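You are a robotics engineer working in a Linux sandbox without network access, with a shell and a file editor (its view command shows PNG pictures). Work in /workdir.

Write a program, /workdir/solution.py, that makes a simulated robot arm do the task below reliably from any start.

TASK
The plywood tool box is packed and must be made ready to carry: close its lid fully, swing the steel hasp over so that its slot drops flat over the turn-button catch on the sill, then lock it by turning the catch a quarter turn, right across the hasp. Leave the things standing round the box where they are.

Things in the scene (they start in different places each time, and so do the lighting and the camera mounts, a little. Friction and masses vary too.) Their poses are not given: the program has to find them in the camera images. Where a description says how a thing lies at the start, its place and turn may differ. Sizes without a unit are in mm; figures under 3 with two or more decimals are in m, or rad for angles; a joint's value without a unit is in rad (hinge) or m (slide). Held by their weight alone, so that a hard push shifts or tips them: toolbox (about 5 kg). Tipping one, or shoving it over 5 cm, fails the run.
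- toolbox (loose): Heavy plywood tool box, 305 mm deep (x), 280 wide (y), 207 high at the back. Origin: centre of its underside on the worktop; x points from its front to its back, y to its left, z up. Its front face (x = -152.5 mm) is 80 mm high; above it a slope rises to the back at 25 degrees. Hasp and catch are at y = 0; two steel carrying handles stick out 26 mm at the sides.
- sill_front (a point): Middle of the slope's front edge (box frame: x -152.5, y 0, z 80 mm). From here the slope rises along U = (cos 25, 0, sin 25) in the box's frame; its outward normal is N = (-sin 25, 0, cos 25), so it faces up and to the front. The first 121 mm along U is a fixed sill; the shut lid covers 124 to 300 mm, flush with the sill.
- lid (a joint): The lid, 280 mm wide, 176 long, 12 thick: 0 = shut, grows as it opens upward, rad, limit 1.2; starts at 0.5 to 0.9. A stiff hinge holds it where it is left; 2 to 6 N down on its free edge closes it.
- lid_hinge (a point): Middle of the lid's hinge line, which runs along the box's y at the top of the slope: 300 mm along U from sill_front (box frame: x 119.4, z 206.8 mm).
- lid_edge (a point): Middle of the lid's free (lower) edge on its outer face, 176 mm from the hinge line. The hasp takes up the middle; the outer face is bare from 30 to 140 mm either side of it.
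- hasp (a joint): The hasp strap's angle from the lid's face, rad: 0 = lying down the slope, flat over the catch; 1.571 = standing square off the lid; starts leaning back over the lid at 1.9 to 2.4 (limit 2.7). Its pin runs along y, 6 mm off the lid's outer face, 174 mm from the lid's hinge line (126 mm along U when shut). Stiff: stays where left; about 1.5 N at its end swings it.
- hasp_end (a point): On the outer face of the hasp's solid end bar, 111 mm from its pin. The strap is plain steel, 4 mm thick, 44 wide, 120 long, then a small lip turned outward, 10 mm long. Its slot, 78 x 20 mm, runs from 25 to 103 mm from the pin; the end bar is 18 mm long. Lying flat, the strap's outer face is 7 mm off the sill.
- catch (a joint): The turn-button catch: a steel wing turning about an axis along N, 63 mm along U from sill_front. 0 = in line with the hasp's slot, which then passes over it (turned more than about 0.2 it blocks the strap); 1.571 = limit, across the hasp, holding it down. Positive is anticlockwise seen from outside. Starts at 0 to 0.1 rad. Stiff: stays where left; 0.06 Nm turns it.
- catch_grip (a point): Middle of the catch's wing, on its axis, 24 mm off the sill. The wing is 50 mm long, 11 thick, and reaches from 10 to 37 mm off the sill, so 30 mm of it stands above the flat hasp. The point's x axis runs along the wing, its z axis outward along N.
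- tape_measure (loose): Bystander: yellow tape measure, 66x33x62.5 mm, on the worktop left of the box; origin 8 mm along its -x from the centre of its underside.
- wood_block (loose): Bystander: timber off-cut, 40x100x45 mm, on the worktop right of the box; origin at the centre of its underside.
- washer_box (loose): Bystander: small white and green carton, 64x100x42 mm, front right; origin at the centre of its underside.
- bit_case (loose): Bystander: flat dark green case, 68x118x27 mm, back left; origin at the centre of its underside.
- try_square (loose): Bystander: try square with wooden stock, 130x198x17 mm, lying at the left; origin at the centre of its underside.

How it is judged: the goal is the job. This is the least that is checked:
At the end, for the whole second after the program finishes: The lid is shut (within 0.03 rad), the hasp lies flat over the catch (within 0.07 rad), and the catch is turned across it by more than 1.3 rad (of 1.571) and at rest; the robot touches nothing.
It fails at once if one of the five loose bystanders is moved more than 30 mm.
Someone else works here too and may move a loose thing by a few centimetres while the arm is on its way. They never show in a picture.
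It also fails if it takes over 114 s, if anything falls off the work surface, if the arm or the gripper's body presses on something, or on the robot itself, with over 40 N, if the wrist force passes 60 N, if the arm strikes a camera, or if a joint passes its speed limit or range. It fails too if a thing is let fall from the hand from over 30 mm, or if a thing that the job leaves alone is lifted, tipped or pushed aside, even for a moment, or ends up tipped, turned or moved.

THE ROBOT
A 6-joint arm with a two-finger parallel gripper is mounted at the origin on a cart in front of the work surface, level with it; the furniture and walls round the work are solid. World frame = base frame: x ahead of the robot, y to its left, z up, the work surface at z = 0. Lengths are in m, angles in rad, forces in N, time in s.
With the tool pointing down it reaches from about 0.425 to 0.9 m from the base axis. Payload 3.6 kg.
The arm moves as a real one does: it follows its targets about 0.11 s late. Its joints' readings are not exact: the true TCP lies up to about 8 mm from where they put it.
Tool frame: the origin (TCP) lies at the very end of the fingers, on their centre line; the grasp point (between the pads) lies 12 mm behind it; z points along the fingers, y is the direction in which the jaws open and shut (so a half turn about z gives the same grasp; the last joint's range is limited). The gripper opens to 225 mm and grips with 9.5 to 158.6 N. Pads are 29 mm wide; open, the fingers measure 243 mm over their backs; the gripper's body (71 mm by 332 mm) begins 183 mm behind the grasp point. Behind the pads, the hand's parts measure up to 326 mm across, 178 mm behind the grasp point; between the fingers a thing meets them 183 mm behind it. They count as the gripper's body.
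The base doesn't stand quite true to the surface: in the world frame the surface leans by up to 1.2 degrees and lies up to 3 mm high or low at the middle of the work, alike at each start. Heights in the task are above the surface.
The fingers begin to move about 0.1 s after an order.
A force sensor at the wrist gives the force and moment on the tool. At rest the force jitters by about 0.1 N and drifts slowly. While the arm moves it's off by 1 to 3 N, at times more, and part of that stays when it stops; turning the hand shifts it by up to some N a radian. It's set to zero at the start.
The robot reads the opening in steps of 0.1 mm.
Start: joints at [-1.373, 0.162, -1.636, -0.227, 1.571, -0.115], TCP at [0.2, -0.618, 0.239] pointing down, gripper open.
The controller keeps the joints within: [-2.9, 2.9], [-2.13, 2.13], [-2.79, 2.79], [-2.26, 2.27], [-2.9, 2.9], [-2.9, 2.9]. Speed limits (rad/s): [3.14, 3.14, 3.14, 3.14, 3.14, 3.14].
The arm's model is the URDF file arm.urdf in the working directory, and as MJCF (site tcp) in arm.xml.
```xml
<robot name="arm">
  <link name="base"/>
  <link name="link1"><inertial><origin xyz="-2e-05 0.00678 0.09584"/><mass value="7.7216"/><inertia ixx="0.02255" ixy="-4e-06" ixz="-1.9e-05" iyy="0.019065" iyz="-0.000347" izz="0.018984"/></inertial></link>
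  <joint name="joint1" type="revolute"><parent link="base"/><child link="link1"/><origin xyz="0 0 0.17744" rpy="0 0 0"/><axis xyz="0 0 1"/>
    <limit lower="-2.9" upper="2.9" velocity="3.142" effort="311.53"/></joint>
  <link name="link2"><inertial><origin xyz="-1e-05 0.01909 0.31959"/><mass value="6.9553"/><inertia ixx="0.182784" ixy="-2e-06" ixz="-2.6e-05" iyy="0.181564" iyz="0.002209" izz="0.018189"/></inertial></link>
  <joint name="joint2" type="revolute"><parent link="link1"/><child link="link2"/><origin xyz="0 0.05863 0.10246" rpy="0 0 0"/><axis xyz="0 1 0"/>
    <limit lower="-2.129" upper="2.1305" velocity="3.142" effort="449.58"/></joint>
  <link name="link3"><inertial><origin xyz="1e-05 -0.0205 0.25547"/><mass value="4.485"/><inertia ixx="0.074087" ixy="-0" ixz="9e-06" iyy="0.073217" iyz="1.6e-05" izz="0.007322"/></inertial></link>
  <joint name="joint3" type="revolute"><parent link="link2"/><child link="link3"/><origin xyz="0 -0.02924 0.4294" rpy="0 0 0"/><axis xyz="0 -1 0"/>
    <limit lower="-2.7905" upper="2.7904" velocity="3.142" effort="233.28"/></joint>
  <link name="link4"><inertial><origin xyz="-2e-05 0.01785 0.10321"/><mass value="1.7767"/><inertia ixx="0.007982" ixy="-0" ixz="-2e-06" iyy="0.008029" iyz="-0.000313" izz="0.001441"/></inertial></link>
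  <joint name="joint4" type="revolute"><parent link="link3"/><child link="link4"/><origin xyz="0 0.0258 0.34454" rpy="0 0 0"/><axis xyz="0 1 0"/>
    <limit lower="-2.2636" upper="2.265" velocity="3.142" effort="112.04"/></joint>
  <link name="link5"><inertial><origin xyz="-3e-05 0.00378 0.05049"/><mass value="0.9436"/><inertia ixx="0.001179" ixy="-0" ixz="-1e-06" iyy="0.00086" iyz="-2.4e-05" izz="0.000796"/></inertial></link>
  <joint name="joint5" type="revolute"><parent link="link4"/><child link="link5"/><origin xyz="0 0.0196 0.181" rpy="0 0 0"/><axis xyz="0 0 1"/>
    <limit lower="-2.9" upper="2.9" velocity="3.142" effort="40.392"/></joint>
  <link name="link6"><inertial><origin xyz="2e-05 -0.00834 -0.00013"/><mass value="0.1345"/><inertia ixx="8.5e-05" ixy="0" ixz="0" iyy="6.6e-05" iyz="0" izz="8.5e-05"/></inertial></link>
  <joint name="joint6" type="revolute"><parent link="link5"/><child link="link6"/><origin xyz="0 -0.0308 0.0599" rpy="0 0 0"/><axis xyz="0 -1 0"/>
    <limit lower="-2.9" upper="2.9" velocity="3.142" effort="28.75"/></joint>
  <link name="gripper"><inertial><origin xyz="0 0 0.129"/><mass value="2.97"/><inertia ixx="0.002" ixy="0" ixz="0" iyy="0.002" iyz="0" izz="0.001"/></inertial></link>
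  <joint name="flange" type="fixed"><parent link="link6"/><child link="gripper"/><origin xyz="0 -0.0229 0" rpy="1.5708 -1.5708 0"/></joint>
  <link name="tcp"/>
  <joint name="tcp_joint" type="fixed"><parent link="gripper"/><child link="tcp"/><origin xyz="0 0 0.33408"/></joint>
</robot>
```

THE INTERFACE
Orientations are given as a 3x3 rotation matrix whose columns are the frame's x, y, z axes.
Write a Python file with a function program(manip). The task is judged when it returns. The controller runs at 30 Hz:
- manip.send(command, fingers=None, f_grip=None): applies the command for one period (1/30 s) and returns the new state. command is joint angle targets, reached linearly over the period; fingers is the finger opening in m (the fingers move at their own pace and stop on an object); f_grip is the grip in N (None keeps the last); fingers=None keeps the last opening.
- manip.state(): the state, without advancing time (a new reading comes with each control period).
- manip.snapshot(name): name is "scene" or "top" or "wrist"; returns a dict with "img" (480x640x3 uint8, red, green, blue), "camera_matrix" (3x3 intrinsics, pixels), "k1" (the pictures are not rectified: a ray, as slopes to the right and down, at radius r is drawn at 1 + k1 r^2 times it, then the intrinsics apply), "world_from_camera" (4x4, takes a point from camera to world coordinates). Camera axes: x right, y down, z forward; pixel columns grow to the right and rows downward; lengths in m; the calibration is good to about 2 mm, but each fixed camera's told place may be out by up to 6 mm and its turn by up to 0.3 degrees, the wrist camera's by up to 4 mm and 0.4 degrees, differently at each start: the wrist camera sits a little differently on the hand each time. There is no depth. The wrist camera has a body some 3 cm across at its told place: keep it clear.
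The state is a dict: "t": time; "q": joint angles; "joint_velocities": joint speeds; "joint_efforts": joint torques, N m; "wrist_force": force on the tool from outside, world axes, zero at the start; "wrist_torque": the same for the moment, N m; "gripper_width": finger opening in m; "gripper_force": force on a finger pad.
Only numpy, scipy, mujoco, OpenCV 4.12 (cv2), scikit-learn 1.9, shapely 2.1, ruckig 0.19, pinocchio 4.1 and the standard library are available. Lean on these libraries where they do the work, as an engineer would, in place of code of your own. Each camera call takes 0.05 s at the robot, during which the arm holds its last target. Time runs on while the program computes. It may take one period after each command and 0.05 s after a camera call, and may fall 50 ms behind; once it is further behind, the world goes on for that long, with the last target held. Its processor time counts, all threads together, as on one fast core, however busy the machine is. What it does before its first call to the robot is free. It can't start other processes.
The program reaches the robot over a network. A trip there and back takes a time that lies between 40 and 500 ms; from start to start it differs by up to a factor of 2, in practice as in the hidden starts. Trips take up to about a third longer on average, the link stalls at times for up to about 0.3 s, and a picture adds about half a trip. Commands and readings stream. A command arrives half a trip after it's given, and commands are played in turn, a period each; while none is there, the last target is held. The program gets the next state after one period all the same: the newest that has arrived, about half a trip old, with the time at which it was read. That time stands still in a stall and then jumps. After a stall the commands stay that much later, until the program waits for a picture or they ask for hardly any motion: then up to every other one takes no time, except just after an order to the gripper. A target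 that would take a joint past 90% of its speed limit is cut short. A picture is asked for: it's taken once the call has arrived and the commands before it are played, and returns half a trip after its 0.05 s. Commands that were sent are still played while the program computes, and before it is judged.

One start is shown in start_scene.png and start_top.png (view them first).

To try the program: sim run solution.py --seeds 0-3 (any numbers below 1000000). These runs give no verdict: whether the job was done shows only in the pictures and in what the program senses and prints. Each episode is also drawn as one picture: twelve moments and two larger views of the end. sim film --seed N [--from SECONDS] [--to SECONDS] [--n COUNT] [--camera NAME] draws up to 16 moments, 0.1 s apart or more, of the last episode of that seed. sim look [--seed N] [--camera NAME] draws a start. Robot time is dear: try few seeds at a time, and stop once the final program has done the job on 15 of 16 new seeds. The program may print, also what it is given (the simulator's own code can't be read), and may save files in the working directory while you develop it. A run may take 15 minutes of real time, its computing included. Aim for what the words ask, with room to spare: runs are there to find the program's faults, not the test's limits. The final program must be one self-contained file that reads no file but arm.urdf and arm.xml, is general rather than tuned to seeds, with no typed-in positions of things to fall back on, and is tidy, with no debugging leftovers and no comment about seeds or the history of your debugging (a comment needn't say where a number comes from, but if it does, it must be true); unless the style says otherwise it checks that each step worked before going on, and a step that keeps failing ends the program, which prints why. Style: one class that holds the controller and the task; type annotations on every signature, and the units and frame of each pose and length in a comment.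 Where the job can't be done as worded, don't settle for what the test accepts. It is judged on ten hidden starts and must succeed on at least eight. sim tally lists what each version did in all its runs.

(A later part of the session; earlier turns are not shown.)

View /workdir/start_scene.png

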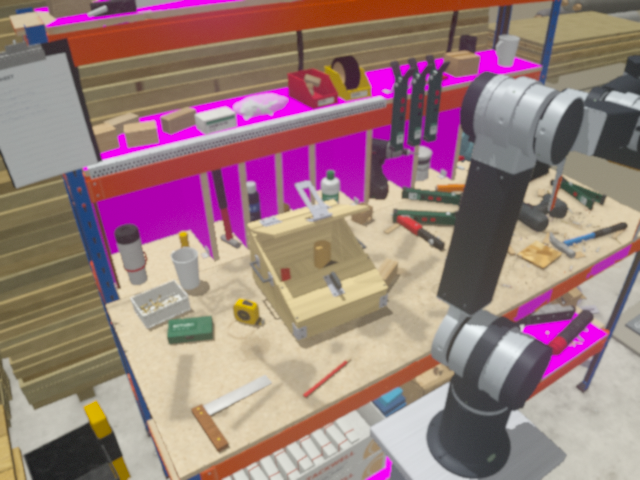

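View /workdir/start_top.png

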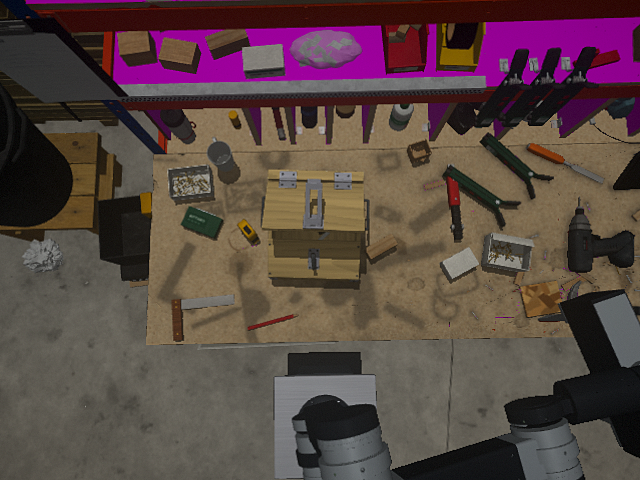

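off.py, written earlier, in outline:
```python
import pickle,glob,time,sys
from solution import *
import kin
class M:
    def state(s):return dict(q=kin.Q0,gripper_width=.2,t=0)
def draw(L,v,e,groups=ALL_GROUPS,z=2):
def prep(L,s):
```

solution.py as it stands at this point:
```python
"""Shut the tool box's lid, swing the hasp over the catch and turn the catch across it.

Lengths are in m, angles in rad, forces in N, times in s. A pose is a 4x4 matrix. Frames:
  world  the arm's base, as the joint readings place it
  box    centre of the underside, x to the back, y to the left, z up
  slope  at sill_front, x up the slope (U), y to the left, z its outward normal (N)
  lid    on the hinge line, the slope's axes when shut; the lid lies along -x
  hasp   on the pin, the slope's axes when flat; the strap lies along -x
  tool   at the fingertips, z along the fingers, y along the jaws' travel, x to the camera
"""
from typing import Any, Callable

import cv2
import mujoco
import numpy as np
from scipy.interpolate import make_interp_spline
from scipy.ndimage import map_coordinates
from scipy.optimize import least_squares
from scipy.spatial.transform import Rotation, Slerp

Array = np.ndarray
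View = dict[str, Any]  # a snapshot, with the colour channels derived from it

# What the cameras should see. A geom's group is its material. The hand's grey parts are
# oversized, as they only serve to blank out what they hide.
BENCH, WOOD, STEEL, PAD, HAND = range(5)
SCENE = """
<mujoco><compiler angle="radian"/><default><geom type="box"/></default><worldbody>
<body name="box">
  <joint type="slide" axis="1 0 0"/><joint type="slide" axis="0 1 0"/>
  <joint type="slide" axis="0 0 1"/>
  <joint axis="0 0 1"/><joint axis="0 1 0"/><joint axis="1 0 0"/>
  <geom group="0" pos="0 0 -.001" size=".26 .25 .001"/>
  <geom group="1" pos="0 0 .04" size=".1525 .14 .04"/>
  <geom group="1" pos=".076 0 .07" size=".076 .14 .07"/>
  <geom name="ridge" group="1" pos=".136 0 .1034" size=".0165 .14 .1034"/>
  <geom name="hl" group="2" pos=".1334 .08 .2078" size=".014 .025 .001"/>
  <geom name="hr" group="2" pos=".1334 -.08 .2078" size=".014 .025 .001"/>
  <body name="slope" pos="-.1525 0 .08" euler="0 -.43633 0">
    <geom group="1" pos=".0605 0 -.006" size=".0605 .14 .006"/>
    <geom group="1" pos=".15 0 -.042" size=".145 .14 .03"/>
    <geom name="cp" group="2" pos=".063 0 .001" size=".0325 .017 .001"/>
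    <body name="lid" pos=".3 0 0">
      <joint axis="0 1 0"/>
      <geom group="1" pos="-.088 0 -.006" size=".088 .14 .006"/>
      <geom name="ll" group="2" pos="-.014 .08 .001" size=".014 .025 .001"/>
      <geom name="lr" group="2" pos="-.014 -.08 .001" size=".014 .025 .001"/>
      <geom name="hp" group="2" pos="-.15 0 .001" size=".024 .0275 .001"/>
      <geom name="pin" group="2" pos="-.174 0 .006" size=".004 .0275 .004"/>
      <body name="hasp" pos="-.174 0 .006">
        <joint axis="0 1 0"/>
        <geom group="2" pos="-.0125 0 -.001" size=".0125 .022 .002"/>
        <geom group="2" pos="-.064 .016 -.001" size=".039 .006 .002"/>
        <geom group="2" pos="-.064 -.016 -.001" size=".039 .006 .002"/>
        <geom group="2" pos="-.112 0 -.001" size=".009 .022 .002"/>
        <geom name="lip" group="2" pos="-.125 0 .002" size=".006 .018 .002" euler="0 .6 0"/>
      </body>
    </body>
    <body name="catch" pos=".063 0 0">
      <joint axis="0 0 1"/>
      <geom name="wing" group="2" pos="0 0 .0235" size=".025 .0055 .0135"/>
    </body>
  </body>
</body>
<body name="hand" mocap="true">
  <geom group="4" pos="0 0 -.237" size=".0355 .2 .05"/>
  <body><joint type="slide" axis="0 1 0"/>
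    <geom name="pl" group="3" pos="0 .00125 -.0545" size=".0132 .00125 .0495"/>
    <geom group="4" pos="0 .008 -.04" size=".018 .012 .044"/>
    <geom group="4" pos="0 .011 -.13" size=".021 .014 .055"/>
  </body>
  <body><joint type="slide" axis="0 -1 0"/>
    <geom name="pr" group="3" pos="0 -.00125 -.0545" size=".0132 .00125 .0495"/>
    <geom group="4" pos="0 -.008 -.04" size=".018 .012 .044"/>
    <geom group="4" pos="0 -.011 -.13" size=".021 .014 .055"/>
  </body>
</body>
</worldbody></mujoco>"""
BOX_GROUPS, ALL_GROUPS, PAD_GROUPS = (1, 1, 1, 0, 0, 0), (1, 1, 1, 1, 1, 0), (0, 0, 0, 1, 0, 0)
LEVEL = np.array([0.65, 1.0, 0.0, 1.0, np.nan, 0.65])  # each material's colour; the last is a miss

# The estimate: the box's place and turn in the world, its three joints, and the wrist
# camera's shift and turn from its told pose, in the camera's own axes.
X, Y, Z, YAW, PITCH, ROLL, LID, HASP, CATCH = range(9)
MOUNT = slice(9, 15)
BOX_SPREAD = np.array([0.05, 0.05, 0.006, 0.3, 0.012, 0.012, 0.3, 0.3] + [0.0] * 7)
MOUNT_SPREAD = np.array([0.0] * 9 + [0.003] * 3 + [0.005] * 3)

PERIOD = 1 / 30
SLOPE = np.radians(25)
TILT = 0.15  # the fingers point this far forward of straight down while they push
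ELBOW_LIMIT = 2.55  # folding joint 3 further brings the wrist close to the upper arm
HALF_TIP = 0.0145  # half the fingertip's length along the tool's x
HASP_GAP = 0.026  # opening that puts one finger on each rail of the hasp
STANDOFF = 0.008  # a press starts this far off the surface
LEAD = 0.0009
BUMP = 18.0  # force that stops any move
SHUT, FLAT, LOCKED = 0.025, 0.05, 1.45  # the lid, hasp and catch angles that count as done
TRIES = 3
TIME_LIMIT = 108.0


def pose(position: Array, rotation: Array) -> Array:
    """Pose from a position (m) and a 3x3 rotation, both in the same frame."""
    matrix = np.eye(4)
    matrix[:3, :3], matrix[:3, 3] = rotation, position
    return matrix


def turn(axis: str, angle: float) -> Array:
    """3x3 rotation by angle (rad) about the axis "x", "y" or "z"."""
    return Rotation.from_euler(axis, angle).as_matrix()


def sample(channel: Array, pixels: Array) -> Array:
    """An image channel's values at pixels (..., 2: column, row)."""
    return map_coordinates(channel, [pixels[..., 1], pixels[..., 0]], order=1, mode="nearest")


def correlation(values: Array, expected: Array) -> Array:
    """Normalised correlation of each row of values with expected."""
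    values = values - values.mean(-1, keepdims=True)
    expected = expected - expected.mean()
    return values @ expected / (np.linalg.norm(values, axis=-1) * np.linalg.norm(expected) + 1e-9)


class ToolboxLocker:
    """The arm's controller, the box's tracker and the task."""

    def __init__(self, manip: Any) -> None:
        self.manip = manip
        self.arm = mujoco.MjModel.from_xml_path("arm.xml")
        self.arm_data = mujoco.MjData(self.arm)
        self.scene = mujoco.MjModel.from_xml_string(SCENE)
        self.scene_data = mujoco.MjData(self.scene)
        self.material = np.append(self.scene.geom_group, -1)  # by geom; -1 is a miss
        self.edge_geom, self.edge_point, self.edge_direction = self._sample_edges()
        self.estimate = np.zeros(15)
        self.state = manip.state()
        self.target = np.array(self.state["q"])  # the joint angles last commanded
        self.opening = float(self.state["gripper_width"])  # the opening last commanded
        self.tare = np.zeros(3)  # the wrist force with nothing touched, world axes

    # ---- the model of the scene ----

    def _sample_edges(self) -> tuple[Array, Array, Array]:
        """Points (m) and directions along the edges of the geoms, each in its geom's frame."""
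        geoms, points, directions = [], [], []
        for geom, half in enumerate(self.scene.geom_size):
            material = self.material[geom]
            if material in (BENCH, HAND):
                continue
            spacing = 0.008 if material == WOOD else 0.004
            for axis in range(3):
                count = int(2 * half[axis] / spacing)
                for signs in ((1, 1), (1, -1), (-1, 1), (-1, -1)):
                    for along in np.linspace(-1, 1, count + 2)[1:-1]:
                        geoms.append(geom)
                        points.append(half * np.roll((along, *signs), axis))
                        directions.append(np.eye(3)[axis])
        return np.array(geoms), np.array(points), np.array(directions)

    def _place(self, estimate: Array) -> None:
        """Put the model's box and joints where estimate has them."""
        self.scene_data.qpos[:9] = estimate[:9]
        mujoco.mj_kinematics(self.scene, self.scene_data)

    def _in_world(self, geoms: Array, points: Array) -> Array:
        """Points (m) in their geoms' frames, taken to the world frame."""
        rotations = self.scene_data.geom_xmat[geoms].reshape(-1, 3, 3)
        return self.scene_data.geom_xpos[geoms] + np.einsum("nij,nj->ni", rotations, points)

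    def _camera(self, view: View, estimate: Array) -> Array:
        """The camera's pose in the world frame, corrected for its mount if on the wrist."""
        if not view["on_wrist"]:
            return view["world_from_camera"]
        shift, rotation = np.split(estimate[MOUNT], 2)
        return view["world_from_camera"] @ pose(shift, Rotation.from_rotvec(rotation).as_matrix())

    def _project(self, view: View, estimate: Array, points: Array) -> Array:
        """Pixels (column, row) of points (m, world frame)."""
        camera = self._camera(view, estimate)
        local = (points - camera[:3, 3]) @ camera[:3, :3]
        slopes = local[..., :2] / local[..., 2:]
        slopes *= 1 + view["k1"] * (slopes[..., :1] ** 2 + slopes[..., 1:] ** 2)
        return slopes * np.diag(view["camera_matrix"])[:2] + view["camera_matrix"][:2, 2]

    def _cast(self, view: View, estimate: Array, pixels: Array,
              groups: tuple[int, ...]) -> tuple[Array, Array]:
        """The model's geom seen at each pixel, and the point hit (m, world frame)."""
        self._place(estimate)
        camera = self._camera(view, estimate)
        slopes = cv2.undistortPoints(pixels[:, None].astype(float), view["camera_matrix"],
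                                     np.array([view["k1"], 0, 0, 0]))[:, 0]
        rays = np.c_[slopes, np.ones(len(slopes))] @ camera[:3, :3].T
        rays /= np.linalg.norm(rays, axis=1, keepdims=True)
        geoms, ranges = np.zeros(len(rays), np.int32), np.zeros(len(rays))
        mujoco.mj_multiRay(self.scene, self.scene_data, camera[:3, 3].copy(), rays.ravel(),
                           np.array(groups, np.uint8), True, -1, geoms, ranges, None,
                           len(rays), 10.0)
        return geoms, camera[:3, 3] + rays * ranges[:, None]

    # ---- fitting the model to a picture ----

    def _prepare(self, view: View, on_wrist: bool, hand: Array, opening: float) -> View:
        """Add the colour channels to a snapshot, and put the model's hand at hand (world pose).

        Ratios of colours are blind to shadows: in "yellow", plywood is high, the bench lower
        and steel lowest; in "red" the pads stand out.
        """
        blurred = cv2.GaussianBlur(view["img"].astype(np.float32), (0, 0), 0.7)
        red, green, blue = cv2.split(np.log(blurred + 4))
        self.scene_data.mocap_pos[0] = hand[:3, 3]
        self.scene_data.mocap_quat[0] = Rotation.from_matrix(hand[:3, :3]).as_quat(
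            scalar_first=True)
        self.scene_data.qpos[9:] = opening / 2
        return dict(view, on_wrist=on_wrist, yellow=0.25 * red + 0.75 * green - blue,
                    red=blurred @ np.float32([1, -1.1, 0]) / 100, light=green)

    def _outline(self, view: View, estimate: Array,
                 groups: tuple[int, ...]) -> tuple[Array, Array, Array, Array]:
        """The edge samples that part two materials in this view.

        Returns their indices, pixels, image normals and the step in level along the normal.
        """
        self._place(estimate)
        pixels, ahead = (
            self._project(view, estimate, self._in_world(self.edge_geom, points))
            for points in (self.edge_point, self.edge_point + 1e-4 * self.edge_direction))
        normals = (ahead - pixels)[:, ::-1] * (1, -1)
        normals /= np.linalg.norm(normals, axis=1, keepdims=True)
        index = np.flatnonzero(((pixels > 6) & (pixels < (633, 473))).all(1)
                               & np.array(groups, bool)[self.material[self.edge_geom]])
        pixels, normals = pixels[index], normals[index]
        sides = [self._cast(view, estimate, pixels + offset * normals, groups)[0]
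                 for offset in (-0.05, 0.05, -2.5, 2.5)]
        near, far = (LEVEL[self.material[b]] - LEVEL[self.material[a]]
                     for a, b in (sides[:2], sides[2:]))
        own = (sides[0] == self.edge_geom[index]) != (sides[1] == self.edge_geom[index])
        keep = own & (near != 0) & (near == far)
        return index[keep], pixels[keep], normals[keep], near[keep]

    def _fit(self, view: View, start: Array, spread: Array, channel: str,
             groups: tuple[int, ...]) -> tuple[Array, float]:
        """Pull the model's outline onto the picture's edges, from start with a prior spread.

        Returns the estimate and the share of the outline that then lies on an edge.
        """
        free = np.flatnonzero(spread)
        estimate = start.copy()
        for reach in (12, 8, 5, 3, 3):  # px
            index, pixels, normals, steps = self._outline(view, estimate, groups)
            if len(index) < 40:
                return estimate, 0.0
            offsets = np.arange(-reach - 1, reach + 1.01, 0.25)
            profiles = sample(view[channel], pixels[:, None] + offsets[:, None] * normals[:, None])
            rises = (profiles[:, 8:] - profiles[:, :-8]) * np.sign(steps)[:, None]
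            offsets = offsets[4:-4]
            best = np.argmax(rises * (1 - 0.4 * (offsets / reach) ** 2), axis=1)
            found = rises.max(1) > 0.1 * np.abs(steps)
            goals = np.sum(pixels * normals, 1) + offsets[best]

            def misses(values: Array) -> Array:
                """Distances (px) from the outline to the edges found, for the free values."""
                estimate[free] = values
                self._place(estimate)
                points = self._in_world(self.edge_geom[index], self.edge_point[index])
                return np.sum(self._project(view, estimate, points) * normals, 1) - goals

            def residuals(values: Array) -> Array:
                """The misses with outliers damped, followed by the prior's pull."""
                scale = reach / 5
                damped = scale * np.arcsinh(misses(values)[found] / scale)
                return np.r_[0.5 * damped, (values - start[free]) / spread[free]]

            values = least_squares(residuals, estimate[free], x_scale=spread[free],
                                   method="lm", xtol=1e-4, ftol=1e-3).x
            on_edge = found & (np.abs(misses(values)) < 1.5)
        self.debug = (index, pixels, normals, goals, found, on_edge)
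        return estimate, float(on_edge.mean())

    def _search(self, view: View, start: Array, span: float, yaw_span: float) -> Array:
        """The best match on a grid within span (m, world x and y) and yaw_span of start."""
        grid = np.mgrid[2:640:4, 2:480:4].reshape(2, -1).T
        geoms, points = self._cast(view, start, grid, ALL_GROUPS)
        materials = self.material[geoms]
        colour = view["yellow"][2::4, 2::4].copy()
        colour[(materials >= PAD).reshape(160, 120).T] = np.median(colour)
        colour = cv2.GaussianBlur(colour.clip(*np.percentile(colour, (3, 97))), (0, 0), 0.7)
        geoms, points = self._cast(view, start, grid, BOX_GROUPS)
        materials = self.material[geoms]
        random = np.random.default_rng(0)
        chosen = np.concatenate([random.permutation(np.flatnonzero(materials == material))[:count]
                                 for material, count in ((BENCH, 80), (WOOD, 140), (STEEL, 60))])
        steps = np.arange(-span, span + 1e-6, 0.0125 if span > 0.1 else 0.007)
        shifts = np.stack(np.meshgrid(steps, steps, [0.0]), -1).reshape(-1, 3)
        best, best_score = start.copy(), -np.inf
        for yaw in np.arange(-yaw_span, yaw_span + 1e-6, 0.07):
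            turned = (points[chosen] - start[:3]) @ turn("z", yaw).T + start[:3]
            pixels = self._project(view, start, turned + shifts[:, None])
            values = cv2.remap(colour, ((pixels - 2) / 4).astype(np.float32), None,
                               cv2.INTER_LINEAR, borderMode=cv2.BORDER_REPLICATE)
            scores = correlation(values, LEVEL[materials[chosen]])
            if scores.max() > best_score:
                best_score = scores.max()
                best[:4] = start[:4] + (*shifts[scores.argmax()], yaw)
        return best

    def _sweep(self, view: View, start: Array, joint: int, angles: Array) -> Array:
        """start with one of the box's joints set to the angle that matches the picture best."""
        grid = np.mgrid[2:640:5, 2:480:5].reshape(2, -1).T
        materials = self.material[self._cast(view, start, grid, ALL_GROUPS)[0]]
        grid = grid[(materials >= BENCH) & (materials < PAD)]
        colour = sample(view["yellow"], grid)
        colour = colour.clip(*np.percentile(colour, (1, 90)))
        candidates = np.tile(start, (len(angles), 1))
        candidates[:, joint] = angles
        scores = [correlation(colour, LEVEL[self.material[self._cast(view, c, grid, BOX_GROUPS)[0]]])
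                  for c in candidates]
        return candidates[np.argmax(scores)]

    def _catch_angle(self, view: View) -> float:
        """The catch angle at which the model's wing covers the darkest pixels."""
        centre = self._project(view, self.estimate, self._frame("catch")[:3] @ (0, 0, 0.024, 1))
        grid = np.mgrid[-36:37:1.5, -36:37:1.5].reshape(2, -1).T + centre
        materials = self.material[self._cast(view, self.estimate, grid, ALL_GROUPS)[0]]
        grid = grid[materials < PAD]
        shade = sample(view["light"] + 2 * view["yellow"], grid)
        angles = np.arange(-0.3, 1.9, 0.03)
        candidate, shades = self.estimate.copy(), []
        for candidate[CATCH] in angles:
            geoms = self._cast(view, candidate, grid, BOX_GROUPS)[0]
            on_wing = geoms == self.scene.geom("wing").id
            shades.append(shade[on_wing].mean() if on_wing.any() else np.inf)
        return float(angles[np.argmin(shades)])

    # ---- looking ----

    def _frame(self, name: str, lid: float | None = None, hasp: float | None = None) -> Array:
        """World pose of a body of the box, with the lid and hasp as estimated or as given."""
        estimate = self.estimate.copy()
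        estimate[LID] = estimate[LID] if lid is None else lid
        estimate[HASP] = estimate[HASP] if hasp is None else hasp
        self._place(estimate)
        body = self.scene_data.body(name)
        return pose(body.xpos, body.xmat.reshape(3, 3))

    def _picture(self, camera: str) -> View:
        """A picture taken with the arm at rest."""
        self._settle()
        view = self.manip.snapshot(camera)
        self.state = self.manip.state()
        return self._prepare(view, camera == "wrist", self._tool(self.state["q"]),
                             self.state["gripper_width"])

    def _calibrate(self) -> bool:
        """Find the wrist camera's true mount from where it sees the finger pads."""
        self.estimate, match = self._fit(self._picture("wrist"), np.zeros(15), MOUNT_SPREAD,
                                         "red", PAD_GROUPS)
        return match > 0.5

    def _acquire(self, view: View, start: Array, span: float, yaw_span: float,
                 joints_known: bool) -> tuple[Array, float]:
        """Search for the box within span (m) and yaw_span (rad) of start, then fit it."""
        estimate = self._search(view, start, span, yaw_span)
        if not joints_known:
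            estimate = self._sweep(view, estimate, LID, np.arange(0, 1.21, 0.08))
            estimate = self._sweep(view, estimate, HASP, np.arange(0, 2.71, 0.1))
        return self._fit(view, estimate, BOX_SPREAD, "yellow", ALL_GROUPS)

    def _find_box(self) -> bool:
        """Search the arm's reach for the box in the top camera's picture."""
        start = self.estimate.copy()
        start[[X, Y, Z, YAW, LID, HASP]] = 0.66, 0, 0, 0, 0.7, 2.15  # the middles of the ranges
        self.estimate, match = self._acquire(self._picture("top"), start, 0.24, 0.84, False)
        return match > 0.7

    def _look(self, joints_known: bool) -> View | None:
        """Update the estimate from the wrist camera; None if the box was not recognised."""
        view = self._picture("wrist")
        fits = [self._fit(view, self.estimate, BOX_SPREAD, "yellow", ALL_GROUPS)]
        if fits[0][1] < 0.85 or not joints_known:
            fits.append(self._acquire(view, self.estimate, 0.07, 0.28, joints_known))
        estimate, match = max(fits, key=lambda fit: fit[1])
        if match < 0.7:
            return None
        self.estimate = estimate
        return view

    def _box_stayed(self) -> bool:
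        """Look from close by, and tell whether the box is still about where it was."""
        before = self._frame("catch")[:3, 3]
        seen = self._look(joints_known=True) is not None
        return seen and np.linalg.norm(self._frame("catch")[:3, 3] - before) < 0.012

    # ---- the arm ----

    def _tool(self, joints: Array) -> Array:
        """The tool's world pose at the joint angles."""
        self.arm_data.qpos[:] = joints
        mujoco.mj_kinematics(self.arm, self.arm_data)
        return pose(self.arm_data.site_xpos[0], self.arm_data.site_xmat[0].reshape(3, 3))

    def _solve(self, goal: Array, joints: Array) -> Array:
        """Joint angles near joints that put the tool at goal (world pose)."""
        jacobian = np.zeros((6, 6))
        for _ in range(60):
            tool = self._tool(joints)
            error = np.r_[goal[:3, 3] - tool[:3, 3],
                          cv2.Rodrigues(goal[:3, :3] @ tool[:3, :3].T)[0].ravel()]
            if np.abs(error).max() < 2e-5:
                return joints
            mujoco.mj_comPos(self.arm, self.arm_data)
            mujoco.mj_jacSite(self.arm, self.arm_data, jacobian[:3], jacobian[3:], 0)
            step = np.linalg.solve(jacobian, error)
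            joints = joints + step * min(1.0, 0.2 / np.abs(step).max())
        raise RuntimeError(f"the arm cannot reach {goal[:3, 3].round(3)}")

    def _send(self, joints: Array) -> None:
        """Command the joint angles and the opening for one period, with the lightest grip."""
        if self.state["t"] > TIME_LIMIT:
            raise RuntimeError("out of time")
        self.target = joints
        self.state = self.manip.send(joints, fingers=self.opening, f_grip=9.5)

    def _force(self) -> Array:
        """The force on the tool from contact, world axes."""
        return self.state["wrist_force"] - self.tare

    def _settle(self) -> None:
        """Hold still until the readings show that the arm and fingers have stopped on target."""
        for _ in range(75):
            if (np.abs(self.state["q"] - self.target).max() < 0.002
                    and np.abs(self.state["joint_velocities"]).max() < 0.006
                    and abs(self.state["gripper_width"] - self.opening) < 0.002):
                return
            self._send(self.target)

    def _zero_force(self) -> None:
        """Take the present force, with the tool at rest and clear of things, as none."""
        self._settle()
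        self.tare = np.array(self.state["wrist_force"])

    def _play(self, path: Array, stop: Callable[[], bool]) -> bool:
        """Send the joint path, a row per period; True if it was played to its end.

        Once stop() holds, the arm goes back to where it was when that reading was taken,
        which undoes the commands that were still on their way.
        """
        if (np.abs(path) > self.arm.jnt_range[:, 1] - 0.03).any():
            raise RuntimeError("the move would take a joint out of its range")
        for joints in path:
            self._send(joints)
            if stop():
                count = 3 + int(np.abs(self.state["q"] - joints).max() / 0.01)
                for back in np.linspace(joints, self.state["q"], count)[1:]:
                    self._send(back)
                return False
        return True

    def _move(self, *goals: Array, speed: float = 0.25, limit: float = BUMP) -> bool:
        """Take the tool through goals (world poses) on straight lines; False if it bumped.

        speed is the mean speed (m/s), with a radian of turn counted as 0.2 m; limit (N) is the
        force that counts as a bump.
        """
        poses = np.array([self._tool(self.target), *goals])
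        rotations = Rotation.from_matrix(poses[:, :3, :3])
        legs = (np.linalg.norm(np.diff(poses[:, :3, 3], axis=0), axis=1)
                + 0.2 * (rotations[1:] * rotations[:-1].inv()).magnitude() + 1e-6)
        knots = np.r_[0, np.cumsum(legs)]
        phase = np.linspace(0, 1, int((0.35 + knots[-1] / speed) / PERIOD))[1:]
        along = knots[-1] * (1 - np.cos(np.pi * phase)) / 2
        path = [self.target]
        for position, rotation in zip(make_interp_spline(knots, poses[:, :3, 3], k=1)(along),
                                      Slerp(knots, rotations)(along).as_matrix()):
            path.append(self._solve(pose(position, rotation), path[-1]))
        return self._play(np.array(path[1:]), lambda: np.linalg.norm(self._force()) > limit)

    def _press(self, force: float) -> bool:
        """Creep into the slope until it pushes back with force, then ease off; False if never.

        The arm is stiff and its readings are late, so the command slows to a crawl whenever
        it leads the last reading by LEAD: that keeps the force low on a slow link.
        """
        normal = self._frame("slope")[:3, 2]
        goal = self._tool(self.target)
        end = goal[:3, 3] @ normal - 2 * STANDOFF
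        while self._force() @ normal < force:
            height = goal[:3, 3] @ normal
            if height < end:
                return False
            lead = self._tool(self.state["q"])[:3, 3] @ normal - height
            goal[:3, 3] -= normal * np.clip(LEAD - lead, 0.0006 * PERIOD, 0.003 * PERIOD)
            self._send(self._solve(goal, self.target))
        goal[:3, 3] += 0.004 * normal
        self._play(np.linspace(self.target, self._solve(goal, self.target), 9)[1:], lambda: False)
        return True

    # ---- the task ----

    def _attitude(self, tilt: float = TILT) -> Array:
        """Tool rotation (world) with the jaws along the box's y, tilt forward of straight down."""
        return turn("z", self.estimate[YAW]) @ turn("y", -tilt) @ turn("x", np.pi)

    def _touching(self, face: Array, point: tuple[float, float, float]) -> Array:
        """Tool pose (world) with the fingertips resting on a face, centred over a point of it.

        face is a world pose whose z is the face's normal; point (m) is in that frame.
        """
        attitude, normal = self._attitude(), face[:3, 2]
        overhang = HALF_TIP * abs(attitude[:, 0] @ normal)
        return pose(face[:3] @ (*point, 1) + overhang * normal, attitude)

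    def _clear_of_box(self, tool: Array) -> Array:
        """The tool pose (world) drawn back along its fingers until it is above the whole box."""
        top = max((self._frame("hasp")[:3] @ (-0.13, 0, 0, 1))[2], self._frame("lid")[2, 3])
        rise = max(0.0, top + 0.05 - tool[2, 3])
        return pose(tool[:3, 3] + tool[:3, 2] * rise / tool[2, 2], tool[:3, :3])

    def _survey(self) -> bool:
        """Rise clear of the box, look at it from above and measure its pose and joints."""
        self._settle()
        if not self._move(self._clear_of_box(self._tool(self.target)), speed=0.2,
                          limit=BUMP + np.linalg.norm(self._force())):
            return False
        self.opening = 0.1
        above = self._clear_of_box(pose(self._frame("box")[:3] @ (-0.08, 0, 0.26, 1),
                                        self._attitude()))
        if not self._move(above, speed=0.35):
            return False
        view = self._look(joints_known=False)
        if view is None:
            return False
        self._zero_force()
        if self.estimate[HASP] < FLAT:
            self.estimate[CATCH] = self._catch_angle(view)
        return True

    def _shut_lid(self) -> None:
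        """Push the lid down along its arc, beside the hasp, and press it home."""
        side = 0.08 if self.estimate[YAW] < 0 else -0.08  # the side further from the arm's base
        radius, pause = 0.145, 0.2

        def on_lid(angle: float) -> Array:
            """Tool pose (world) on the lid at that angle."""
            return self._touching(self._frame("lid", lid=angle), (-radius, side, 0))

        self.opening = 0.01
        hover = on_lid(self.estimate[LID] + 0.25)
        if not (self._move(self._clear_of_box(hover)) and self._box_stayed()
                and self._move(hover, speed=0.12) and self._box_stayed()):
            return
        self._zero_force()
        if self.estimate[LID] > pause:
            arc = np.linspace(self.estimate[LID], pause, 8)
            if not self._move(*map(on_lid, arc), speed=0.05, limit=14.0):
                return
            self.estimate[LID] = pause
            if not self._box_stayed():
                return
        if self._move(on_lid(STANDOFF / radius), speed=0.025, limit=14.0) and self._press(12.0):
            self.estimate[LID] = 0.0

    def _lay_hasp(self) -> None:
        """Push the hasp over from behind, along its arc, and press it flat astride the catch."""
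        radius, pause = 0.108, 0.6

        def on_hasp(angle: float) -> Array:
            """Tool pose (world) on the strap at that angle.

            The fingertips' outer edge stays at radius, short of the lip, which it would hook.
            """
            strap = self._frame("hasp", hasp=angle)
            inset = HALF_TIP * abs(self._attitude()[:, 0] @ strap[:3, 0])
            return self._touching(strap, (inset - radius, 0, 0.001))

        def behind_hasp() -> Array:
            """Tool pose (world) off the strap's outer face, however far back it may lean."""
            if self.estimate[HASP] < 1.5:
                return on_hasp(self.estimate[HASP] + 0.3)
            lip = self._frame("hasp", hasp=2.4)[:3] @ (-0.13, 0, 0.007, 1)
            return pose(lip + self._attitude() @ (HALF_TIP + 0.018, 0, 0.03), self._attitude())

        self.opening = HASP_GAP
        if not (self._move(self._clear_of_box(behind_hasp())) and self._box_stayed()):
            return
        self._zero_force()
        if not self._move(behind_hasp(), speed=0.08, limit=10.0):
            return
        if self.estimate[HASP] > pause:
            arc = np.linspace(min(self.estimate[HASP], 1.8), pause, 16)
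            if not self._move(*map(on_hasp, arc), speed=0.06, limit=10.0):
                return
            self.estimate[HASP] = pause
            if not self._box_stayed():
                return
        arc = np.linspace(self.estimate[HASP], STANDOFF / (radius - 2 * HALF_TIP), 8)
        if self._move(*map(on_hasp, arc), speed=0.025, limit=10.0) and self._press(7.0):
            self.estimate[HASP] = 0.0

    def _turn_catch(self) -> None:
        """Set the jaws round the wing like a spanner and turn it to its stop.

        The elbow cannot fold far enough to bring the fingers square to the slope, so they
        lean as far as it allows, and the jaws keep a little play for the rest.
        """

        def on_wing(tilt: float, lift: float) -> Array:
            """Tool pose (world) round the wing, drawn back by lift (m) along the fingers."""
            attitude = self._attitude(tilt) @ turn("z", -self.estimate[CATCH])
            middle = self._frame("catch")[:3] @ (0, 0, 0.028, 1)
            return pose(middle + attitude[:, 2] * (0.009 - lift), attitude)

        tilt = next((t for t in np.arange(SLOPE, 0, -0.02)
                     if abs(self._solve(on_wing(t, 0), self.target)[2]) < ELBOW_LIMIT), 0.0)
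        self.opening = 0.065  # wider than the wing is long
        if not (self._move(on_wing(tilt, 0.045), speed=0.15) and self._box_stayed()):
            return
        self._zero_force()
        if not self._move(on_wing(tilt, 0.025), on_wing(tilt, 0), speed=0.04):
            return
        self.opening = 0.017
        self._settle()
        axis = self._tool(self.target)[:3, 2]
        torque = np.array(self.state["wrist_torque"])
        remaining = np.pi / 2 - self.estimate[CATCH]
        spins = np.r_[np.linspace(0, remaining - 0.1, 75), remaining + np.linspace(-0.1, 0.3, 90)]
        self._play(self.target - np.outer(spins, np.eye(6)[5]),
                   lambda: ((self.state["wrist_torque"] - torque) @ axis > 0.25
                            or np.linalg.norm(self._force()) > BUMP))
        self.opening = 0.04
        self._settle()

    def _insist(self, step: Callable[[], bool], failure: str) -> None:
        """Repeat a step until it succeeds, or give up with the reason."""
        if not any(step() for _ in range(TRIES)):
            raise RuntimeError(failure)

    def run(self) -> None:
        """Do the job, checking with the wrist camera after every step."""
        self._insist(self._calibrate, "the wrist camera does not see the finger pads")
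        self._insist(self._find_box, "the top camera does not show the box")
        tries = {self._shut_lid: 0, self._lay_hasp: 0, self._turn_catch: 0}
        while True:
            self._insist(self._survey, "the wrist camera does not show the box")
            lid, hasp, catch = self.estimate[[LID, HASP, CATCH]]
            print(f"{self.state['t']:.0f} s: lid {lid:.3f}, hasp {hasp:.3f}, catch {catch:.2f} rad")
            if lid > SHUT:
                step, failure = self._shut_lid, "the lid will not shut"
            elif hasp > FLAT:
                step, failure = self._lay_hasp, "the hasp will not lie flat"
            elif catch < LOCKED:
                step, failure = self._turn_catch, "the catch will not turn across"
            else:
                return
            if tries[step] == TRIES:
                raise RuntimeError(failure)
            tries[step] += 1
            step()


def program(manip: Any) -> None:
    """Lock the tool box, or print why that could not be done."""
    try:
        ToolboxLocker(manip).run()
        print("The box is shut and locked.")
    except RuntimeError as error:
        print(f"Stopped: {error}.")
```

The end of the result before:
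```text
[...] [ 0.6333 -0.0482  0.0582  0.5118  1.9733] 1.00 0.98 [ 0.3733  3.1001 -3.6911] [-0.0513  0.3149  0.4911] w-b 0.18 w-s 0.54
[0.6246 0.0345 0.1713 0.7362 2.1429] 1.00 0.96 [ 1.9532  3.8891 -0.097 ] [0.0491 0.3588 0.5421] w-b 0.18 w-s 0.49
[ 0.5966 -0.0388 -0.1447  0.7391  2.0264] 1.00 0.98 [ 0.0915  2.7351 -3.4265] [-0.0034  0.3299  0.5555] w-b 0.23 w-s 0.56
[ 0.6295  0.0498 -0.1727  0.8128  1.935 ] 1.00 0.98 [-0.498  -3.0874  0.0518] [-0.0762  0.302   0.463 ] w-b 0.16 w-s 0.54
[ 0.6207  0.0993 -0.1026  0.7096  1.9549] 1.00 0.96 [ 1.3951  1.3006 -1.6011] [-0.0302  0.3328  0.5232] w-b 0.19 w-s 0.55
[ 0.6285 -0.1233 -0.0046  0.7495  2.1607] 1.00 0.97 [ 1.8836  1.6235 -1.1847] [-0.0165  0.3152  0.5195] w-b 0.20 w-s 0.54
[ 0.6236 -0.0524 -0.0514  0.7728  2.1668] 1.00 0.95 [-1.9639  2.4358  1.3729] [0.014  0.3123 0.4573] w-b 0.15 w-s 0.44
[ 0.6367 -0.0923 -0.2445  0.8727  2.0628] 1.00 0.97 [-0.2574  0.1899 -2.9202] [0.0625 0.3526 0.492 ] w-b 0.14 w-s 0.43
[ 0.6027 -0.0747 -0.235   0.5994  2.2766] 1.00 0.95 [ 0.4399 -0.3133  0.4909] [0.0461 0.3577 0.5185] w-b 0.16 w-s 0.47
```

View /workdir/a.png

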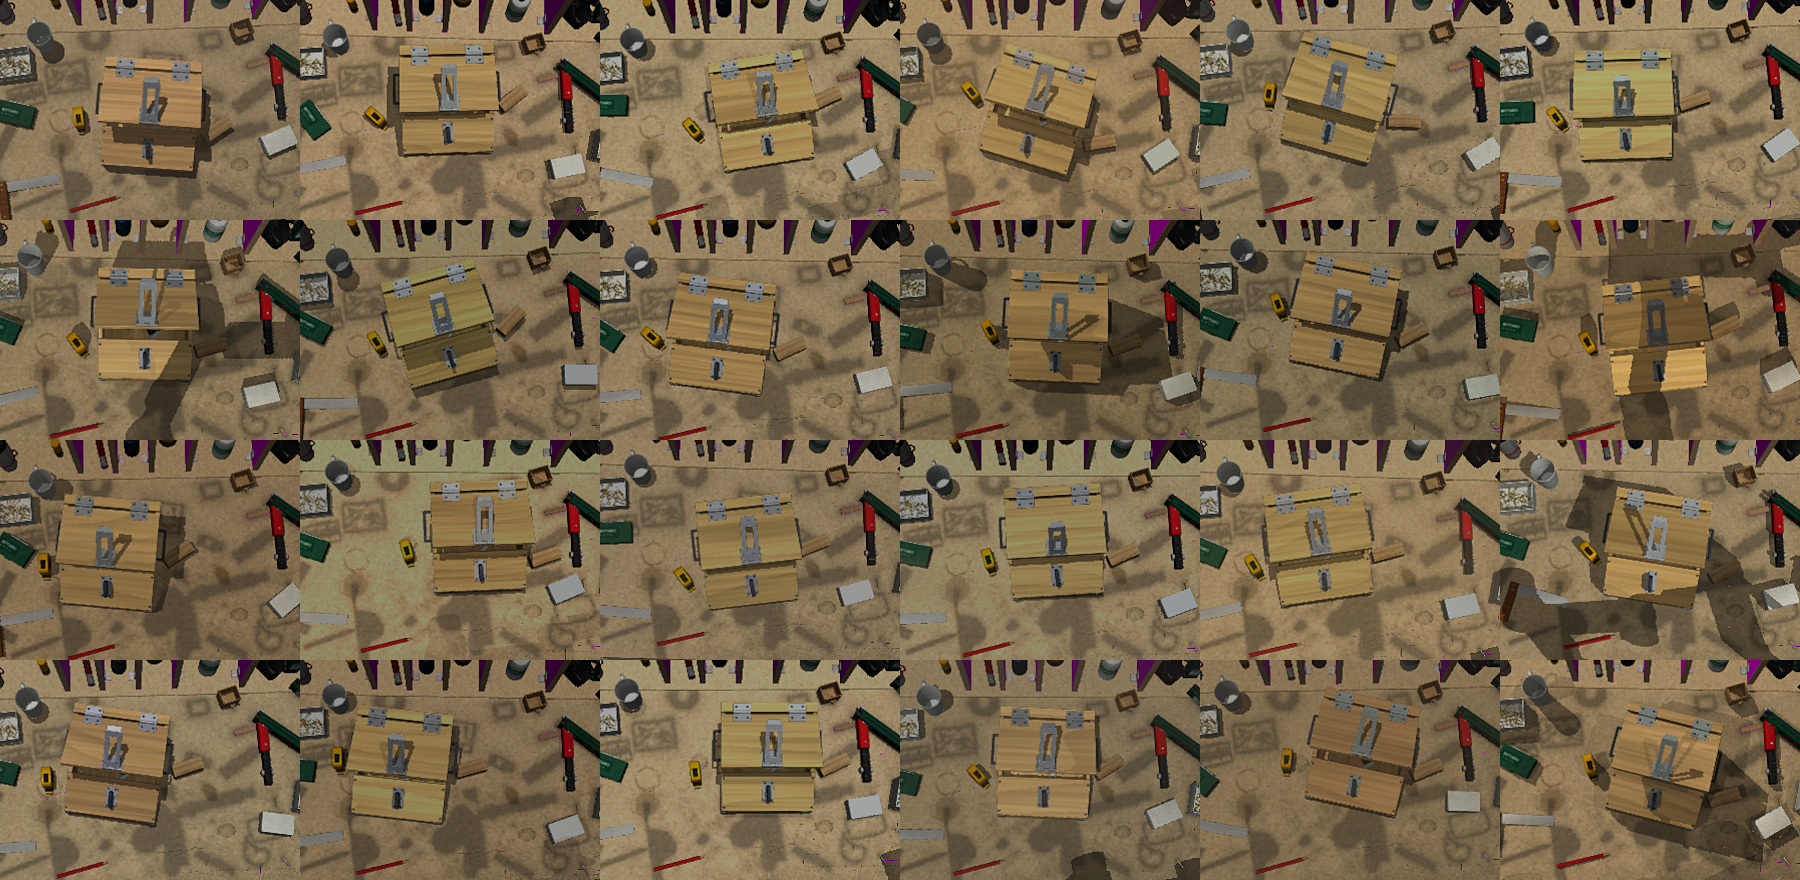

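```bash
cd /workdir; python - <<'E'
import re
s=open('solution.py').read()
def rep(a,b):
    global s
    assert s.count(a)>=1,a
    s=s.replace(a,b)
rep('''        top = max((self._frame("hasp")[:3] @ (-0.13, 0, 0, 1))[2], self._frame("lid")[2, 3])
        rise = max(0.0, top + 0.05 - tool[2, 3])
''','''        hasp_top = self._frame("hasp")[2, 3] + (0.13 if self.estimate[HASP] > FLAT else 0.0)
        rise = max(0.0, max(hasp_top, self._frame("lid")[2, 3]) + 0.045 - tool[2, 3])
''')
rep("np.linspace(self.estimate[HASP], STANDOFF","np.linspace(min(self.estimate[HASP], pause), STANDOFF")
a=s.index('        axis = self._tool(self.target)[:3, 2]');b=s.index('        self.opening = 0.04\n        self._settle()')
s=s[:a]+'''        if self.state["gripper_width"] < 0.025:
            # The wing lags by the jaws' play, so the hand turns on past the quarter until the
            # stop loads the pads. The light grip gives way before anything is strained.
            nearly = np.pi / 2 - self.estimate[CATCH] - 0.05
            if self._spin(nearly, 0.6, lambda: False):
                self._spin(0.4, 0.13, lambda: self.state["gripper_force"] > 8.0)
'''+s[b:]
rep('''    # ---- the task ----
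''','''    def _spin(self, angle: float, speed: float, arrived: Callable[[], bool]) -> bool:
        """Turn the hand anticlockwise, seen from above, by angle (rad) at speed (rad/s).

        False if arrived() or a bump ended the turn early.
        """
        spins = np.linspace(0, angle, 2 + int(angle / speed / PERIOD))[1:]
        return self._play(self.target - np.outer(spins, np.eye(6)[5]),
                          lambda: arrived() or np.linalg.norm(self._force()) > BUMP)

    # ---- the task ----
''')
rep("LEAD = 0.0009","LEAD = 0.0008")
rep("0.0006 * PERIOD","0.0005 * PERIOD")
open('solution.py','w').write(s)
E
cat > pert.py <<'E'
from off import *
L=ToolboxLocker(M());rng=np.random.default_rng(1);n=bad=lost=0
for f in sorted(glob.glob('data/r_*'))[int(sys.argv[1]):int(sys.argv[2])]:
  log,pics=pickle.load(open(f,'rb'))
  for k,p in enumerate(pics):
    if 'after' not in p: continue
    v=prep(L,p);L._picture=lambda c:v
    for r in range(4):
        a=rng.uniform(0,6.3);d=rng.uniform(.008,.055)
        L.estimate=p['after'].copy() if p['phase']!='_survey' else p['before'].copy()
        L.estimate[[X,Y,YAW]]+=d*np.cos(a),d*np.sin(a),rng.uniform(-.25,.25)*(r%2)
        ok=L._look(p['phase']!='_survey');err=L.estimate-p['after'];n+=1
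        if ok is None: lost+=1;print('lost',f,k,p['phase'],round(d,3))
        elif np.abs(err[:3]).max()>.003 or abs(err[3])>.015 or abs(err[LID])>.03: bad+=1;print('BAD',f,k,p['phase'],round(d,3),err[:8])
print(n,lost,bad)
E
ls data/r_*; export OMP_NUM_THREADS=1; for i in 6 7 8 9; do python pert.py $i $((i+1)) & done; wait
```

```text
data/r_1799222585394.pkl
data/r_1799222662769.pkl
data/r_1799222753445.pkl
data/r_1799222754770.pkl
data/r_1799222757457.pkl
data/r_1799222790685.pkl
data/r_1799222912554.pkl
data/r_1799222912654.pkl
data/r_1799222913479.pkl
data/r_1799222916302.pkl
40 0 0
40 0 0
40 0 0
40 0 0
```

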